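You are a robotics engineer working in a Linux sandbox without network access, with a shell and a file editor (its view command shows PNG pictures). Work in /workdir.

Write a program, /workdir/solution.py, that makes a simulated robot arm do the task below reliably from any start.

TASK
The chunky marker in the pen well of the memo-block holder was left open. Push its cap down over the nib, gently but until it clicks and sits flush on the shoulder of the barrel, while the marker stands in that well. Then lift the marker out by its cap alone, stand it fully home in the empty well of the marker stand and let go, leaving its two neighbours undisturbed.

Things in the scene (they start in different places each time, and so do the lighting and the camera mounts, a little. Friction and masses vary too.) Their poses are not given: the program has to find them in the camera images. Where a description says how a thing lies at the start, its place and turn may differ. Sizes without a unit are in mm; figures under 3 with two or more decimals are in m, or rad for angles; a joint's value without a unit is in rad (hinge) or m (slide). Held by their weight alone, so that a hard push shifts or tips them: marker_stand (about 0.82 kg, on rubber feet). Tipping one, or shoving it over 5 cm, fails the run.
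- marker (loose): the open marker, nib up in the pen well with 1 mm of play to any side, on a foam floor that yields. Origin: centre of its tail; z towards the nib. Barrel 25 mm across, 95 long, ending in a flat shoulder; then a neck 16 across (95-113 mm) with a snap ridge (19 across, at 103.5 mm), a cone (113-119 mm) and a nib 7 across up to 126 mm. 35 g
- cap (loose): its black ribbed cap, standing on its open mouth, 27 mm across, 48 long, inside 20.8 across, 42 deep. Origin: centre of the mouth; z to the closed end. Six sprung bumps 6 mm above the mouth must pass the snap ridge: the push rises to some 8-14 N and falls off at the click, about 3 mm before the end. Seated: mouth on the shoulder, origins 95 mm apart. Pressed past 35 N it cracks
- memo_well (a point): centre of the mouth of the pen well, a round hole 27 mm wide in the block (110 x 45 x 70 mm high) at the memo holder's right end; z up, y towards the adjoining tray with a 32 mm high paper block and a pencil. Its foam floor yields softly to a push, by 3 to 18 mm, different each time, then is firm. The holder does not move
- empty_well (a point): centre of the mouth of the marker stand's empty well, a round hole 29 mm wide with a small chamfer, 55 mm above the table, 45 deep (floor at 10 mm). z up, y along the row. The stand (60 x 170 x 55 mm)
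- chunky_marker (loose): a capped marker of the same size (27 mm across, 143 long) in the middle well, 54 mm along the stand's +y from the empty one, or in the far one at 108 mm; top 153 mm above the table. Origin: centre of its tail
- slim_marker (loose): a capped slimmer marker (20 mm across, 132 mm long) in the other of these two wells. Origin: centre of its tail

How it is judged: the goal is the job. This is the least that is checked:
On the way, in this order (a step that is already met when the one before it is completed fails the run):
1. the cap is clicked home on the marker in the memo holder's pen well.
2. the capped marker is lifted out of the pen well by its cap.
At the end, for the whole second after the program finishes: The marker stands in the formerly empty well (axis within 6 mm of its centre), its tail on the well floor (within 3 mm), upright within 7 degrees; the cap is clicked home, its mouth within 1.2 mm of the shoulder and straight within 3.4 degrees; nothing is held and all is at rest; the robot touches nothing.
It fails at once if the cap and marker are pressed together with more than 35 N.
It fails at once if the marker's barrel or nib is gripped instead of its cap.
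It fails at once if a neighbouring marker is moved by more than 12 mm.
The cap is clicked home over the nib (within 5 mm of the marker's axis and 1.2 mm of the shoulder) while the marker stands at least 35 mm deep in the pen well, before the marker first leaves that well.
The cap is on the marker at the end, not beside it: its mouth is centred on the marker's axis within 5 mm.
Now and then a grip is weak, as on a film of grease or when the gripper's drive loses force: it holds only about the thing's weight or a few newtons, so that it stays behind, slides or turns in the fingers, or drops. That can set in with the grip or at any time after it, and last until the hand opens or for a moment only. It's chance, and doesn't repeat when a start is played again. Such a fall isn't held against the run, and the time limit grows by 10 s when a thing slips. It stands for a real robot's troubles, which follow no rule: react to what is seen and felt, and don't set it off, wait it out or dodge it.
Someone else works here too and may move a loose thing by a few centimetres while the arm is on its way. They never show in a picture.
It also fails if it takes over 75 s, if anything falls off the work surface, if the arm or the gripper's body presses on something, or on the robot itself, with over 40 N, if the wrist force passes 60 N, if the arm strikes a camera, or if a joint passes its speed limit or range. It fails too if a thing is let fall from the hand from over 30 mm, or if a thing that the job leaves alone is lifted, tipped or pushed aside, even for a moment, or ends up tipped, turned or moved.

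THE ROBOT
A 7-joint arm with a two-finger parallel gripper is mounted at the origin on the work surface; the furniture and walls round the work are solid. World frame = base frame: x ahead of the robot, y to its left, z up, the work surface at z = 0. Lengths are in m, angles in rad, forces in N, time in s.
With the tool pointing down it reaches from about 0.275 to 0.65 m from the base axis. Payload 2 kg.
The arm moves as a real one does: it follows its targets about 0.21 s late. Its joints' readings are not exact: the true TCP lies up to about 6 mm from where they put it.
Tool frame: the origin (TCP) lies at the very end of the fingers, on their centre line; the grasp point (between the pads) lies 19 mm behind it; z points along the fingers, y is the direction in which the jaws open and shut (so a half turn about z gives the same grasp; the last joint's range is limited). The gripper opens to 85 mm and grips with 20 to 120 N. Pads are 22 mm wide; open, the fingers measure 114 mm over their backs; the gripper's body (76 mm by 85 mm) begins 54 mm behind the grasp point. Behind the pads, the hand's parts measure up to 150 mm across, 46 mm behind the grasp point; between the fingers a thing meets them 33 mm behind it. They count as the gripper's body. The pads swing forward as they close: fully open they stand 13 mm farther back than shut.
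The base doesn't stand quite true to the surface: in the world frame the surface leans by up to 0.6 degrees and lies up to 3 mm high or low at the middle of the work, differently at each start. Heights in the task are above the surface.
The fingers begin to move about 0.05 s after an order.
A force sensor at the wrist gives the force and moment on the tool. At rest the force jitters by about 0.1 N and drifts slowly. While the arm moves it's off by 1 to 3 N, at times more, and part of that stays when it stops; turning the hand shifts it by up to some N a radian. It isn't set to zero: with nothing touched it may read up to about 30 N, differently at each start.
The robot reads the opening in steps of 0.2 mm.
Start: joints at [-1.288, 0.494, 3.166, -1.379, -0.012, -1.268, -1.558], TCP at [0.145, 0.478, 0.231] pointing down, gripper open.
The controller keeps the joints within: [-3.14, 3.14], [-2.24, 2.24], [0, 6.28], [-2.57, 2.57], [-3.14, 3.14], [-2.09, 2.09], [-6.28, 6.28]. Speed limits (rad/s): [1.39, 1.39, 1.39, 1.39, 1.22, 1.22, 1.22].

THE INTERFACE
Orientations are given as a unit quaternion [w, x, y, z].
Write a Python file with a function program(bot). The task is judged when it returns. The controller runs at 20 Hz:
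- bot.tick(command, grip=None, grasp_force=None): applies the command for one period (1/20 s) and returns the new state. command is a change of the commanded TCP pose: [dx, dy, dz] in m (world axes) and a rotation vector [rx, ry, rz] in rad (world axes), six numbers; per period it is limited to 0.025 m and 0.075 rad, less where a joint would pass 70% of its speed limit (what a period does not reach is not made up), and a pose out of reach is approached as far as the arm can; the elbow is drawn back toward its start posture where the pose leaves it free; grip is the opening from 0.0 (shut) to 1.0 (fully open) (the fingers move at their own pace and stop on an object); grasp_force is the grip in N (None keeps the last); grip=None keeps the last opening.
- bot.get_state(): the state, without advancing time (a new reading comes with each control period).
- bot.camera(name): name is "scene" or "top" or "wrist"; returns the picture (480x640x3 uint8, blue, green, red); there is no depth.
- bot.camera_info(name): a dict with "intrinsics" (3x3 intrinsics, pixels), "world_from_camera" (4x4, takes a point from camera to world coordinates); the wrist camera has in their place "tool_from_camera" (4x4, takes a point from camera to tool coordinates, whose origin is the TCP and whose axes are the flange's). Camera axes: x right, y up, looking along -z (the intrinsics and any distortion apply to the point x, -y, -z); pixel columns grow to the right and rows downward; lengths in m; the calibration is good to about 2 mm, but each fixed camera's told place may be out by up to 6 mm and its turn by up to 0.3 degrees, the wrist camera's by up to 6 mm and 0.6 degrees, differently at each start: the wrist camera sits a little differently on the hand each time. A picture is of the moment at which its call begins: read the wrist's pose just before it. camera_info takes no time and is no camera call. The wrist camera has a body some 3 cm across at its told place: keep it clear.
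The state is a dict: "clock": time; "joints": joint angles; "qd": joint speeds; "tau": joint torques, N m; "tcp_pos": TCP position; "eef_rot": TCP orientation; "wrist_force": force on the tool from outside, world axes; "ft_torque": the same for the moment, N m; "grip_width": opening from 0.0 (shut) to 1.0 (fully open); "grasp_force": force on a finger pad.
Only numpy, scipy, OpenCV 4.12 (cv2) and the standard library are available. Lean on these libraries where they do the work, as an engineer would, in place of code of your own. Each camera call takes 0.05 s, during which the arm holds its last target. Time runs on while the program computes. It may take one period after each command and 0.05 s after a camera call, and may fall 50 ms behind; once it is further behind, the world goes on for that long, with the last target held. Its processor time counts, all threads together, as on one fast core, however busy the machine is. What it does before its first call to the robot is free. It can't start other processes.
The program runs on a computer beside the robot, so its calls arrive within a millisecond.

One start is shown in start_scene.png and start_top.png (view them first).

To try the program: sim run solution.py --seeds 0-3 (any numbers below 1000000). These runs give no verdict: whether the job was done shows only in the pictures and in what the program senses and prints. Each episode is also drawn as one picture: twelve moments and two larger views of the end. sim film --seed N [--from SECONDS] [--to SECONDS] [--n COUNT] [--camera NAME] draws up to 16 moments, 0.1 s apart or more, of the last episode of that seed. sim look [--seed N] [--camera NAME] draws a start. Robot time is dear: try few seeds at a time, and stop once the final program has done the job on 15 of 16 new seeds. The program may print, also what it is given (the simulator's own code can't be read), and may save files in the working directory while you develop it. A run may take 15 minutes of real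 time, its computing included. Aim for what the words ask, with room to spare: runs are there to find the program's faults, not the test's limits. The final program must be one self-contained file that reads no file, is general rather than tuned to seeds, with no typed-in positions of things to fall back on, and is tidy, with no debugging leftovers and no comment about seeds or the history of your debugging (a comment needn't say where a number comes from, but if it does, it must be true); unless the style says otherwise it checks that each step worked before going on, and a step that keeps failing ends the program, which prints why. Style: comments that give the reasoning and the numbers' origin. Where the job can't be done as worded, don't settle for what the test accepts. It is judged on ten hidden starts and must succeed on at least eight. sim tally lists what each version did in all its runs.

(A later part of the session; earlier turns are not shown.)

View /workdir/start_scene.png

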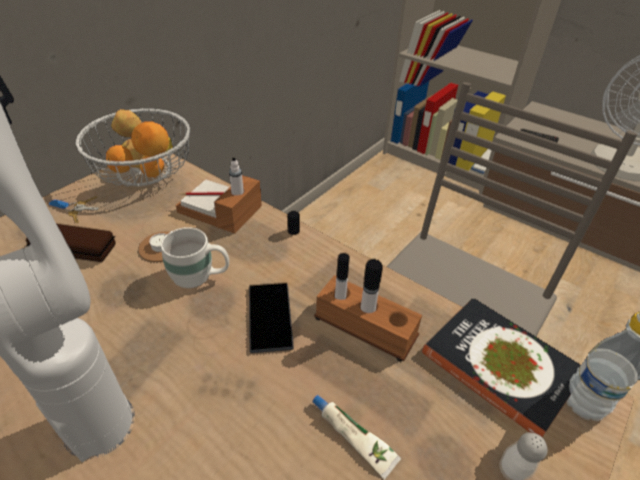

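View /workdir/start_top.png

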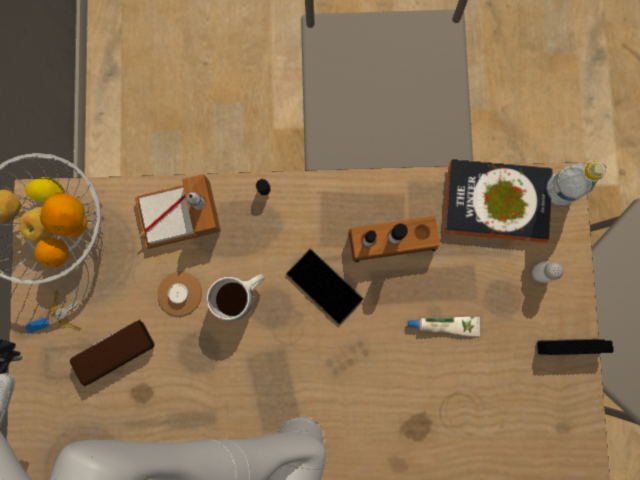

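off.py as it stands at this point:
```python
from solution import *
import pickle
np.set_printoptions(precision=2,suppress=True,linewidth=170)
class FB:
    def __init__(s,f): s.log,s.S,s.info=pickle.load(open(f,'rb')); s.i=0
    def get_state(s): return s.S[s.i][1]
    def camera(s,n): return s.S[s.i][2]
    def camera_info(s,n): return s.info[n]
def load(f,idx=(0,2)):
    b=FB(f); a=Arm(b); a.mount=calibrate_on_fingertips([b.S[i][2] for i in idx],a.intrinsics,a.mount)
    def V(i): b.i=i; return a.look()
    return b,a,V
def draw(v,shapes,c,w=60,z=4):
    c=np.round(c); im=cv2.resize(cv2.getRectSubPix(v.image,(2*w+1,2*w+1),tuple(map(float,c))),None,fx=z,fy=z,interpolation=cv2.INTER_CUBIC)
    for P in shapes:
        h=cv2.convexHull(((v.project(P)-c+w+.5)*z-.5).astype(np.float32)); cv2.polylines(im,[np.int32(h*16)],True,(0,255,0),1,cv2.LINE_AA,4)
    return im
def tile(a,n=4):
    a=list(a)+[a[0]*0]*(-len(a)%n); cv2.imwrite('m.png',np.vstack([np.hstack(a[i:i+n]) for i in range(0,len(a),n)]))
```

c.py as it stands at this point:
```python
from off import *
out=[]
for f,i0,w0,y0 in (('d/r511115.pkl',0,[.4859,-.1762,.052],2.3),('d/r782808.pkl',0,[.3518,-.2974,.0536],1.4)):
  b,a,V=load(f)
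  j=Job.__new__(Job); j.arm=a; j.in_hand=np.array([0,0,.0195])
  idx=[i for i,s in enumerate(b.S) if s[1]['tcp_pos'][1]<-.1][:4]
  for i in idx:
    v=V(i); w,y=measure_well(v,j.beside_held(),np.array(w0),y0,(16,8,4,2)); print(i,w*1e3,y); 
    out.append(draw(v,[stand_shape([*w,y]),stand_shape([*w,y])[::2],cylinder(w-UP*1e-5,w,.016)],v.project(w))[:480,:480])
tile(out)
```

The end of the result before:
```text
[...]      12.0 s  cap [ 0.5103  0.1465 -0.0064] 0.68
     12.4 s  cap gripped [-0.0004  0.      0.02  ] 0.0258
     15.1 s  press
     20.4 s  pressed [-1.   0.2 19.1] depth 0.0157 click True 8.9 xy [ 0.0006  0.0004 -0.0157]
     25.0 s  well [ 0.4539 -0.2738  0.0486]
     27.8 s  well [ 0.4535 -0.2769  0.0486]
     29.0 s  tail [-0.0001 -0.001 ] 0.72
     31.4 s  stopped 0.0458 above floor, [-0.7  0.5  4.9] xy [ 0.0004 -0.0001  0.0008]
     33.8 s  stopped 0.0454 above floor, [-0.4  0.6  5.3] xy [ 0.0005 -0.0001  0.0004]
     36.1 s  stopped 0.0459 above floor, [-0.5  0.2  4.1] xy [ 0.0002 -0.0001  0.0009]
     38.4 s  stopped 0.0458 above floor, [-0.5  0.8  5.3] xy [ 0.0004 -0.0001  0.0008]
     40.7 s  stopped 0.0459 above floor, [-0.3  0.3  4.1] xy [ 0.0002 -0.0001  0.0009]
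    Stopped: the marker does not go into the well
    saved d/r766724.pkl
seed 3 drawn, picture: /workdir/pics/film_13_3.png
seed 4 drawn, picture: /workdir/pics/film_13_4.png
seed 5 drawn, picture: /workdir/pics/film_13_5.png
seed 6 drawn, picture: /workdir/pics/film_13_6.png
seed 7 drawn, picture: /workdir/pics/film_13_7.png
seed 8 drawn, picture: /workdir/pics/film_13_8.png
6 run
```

```bash
cd /workdir; cat > c.py <<'E'
from off import *
out=[]
b,a,V=load('d/r757204.pkl')
for i in (5,6): v=V(i); out.append(draw(v,[cap_shape(np.array([.4488,-.0543,-.007]))],np.array([320,240]),120,2)[:480,:480])
b,a,V=load('d/r423559.pkl'); print(len(b.S),a.mount[:3,3])
v=V(3); out.append(draw(v,[],np.array([320,190]),60,4)[:480,:480])
b,a,V=load('d/r766724.pkl')
idx=[i for i,s in enumerate(b.S) if s[1]['tcp_pos'][1]<-.1][:4]
for i in idx:
    v=V(i);w=np.array([.4535,-.2769,.0486]); out.append(draw(v,[stand_shape([*w,a.yaw if 0 else np.arctan2(*a.turn.apply([1,0,0])[1::-1])]),cylinder(w-UP*1e-5,w,.016)],v.project(w))[:480,:480])
import glob,os
tile(out)
E
python3 c.py; sim film --seed 7 --from 26.2 --to 26.4 --n 1 --camera wrist; ls d
```

View /workdir/m.png

```text
5 [-0.05  0.   -0.16]
picture: /workdir/pics/part_0_7.png
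p1.pkl
r118459.pkl
r170495.pkl
r423559.pkl
r511115.pkl
r757204.pkl
r766724.pkl
r782808.pkl
r868490.pkl
```

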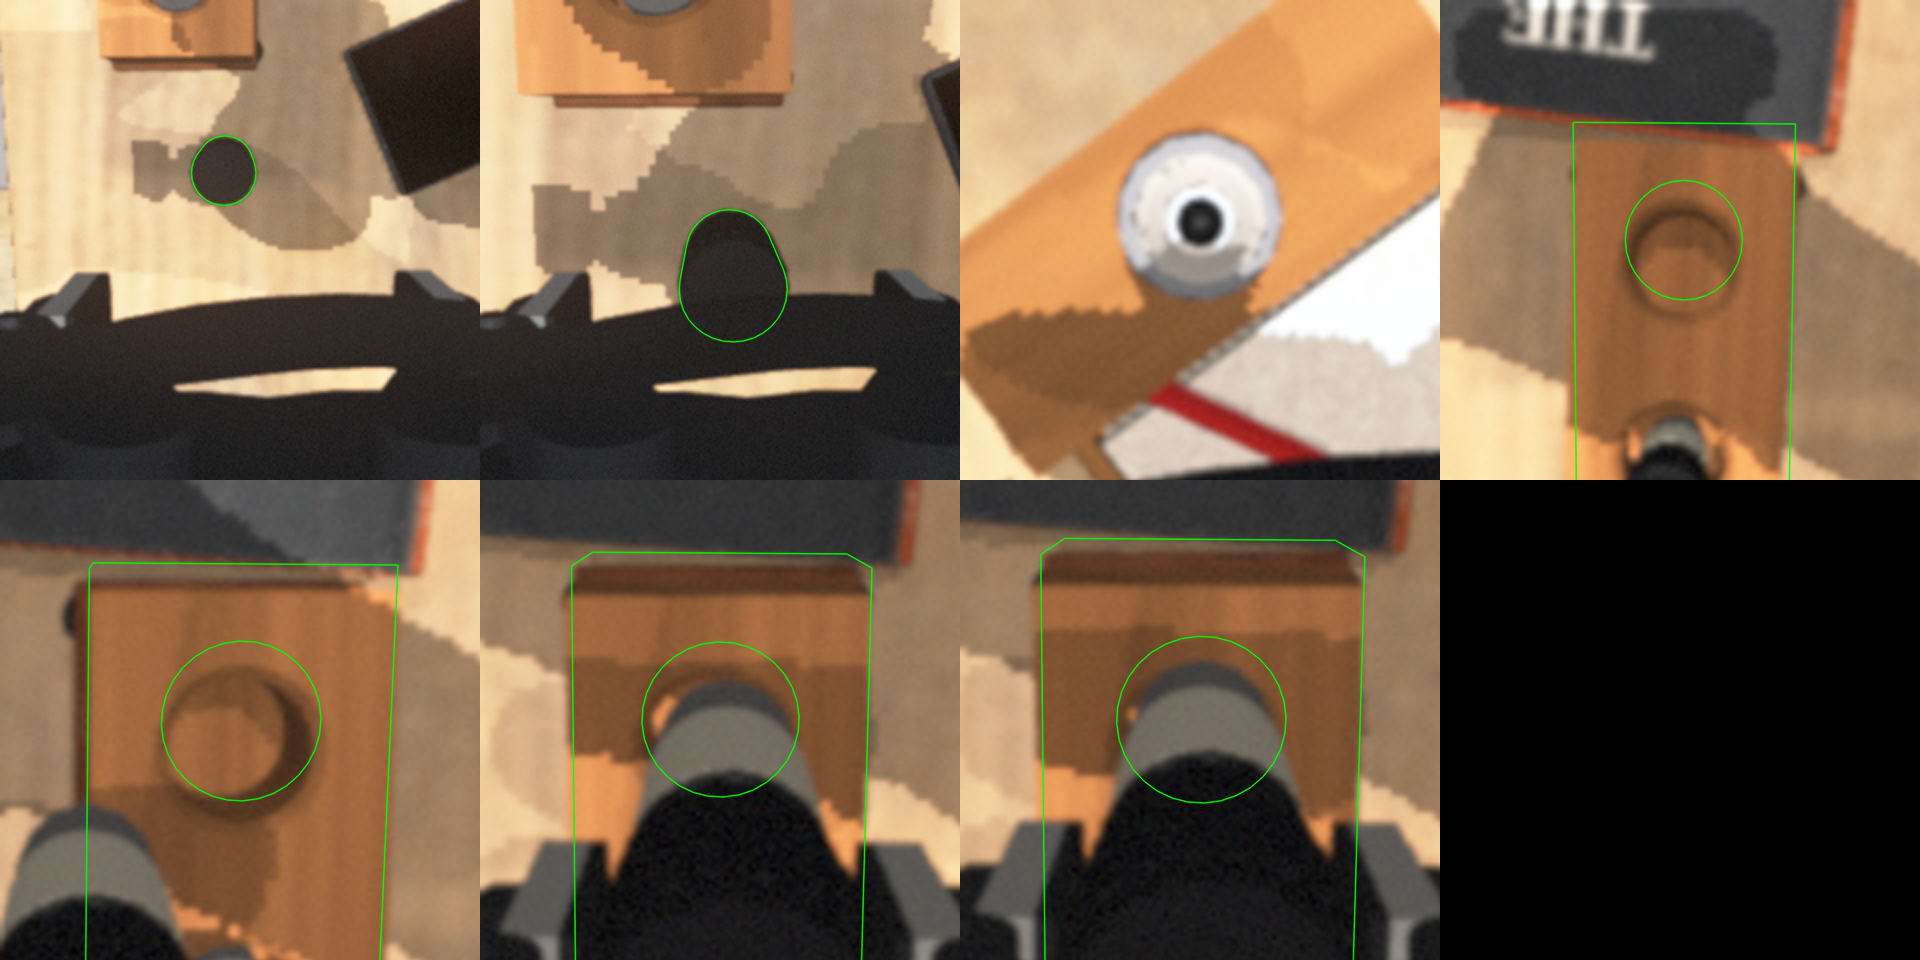

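```bash
cd /workdir; mkdir -p wr; for s in $(seq 0 47); do f=$(sim look --seed $s --camera wrist | awk '{print $2}'); mv $f wr/w$s.png; done; python3 -c "
import cv2,numpy as np,glob
a=[cv2.putText(cv2.imread(f'wr/w{i}.png')[180:380,160:480].copy(),str(i),(5,20),0,.6,(255,0,0),2) for i in range(48)]
cv2.imwrite('m.png',np.vstack([np.hstack(a[i:i+6]) for i in range(0,48,6)]))
"
```

View /workdir/m.png

View /workdir/pics/part_0_7.png

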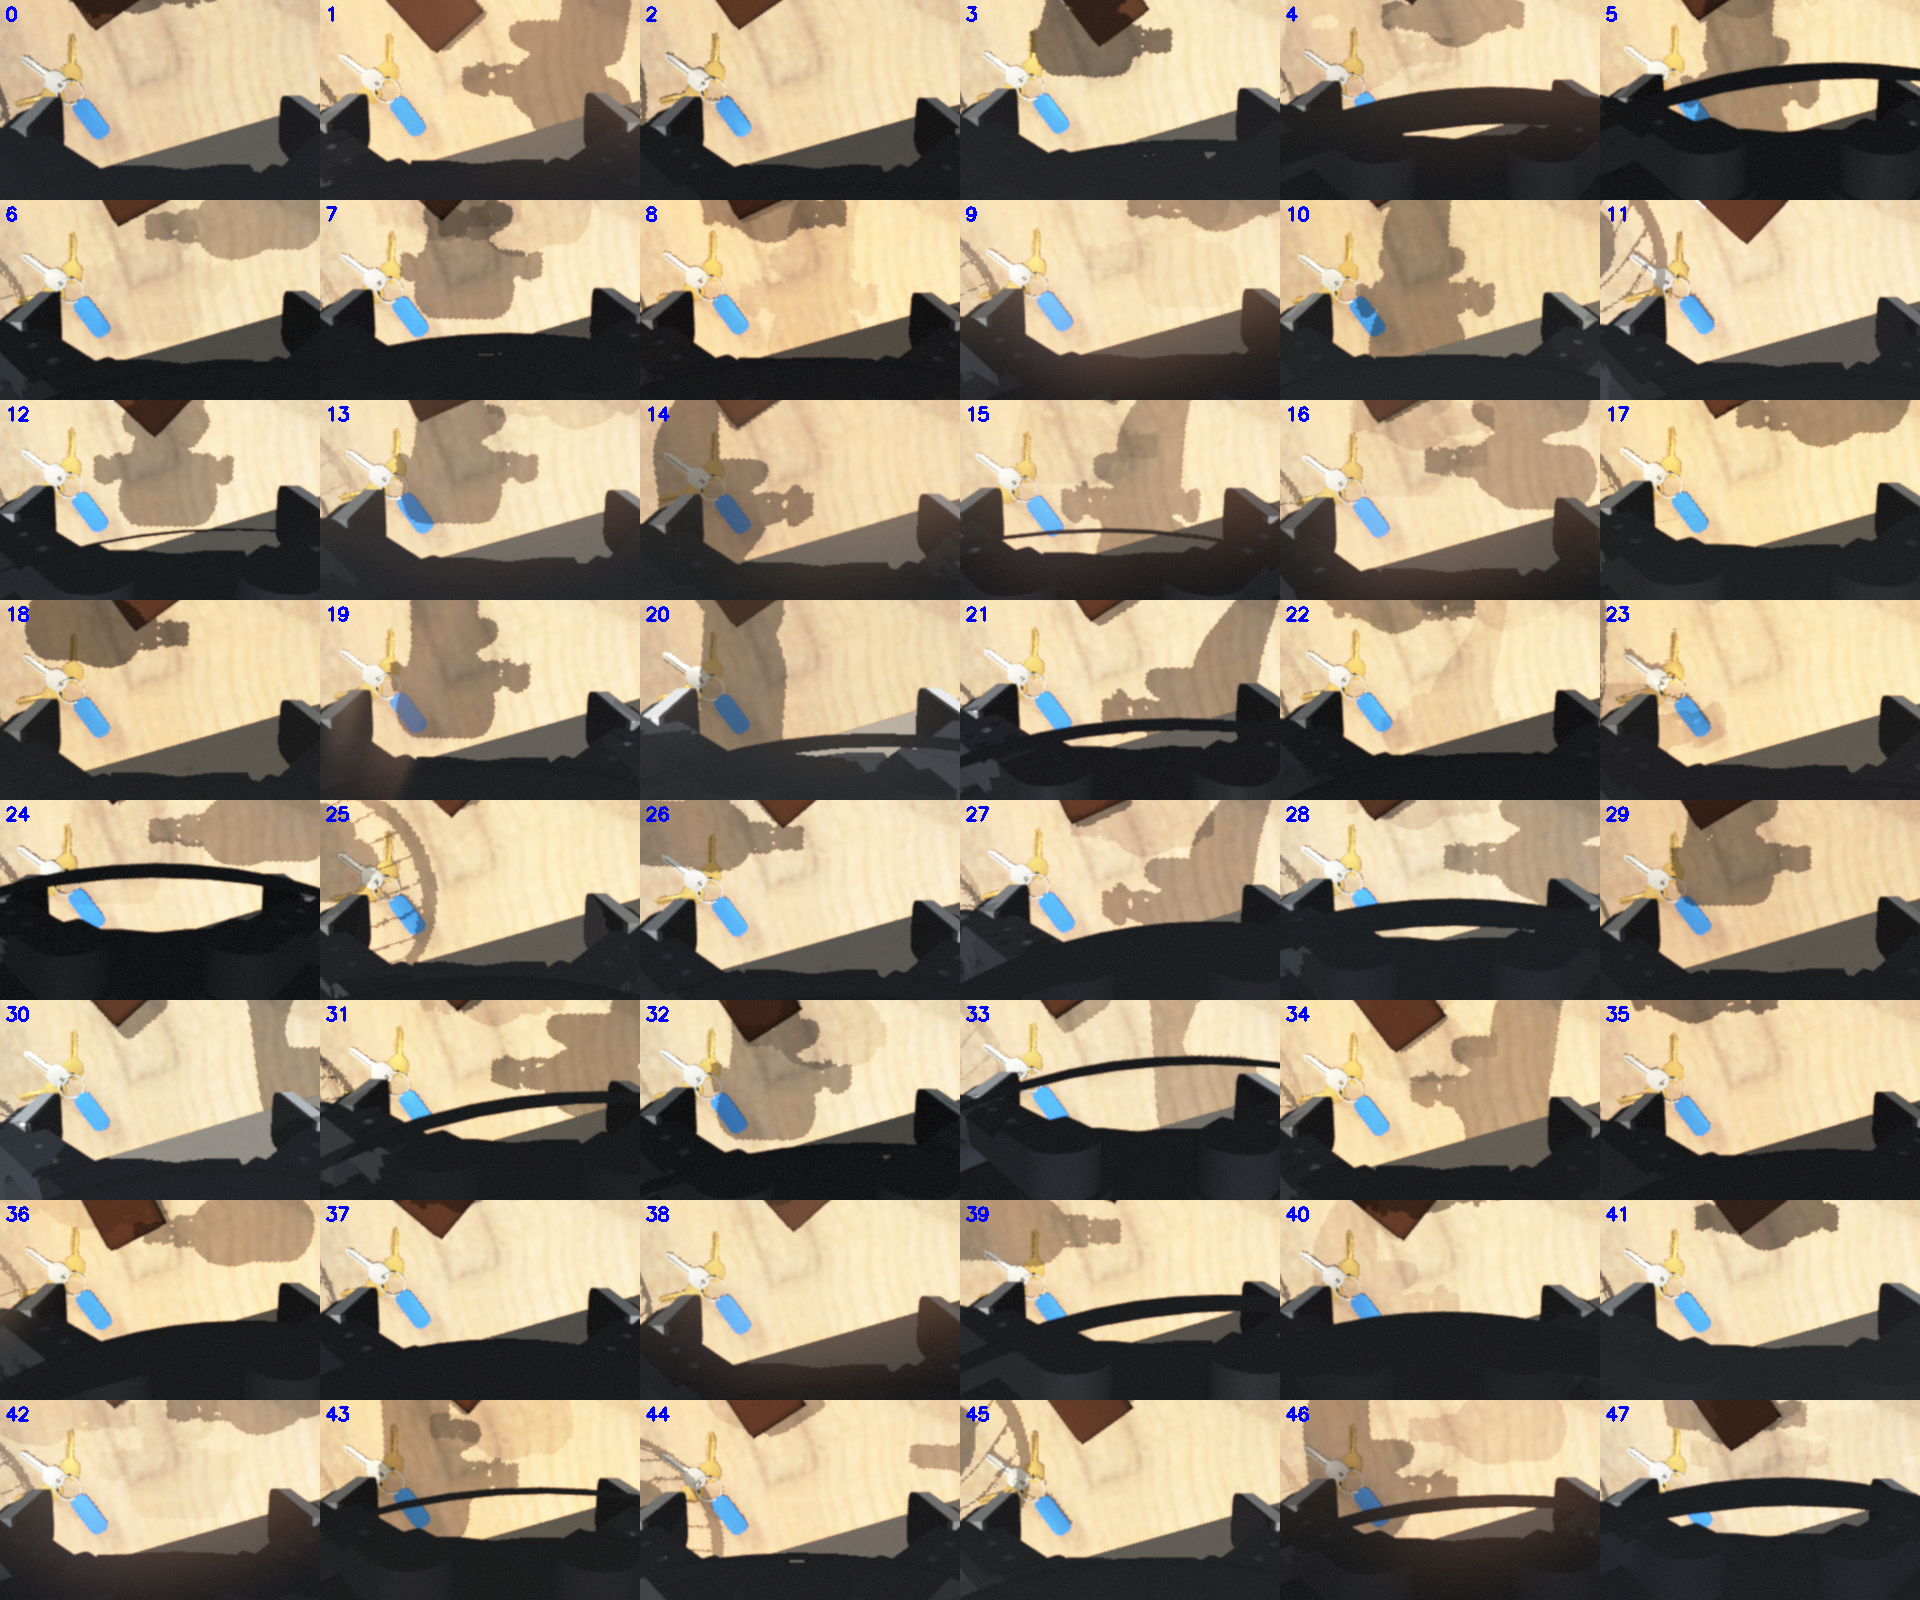

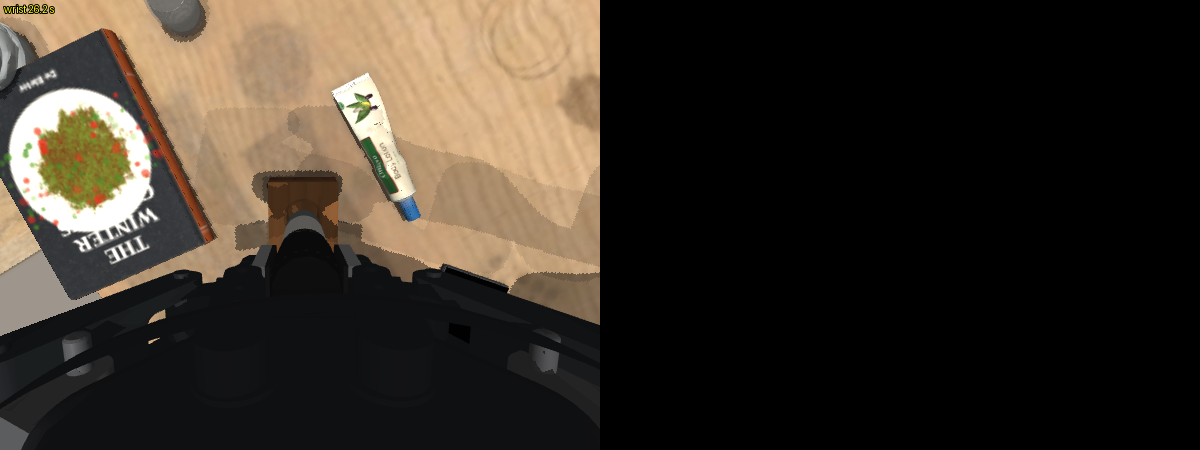

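```bash
cd /workdir; cat > c.py <<'E'
from off import *
import glob
out=[]
for f in sorted(glob.glob('d/r*.pkl')):
    b=FB(f); I=b.info['top']; v=View(b.S[1][2],I['intrinsics'],I['world_from_camera']); s=Survey(v); im=v.image.copy()
    for p in v.project(at:=s.clutter()*[1,1,0]+[0,0,.055]): cv2.circle(im,tuple(np.int32(p)),1,(255,0,0))
    idx=[i for i,x in enumerate(b.S) if x[1]['tcp_pos'][1]<-.1]
    row=[im[90:330,100:500]]
    if idx:
        for i in idx[:2]:
            w=View(b.S[i][2],I['intrinsics'],np.eye(4)).warmth()[80:320,200:440]
            print(f,np.percentile(w,[10,30,50,70,85,95]))
            row+=[b.S[i][2][80:320,200:440],cv2.applyColorMap(np.uint8(np.clip(w/1.3,0,1)*255),cv2.COLORMAP_JET)]
        out.append(np.hstack(row))
cv2.imwrite('m.png',np.vstack(out))
E
python3 c.py
```

View /workdir/m.png

```text
d/r118459.pkl [-0.06  0.33  0.37  0.39  0.41  0.79]
d/r118459.pkl [-0.06  0.18  0.37  0.39  0.41  0.79]
d/r170495.pkl [-0.07  0.09  0.28  0.33  0.37  0.7 ]
d/r170495.pkl [-0.06  0.09  0.23  0.3   0.37  0.79]
d/r511115.pkl [-0.05  0.14  0.34  0.37  0.39  0.71]
d/r511115.pkl [-0.04  0.14  0.33  0.37  0.41  0.75]
d/r766724.pkl [-0.02  0.02  0.37  0.45  0.49  0.9 ]
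d/r766724.pkl [-0.03  0.01  0.07  0.45  0.52  0.9 ]
d/r782808.pkl [-0.1   0.14  0.32  0.34  0.37  0.73]
d/r782808.pkl [-0.1   0.1   0.32  0.34  0.37  0.75]
d/r868490.pkl [0.09 0.38 0.41 0.44 0.49 0.83]
d/r868490.pkl [0.11 0.24 0.41 0.43 0.46 0.67]
```

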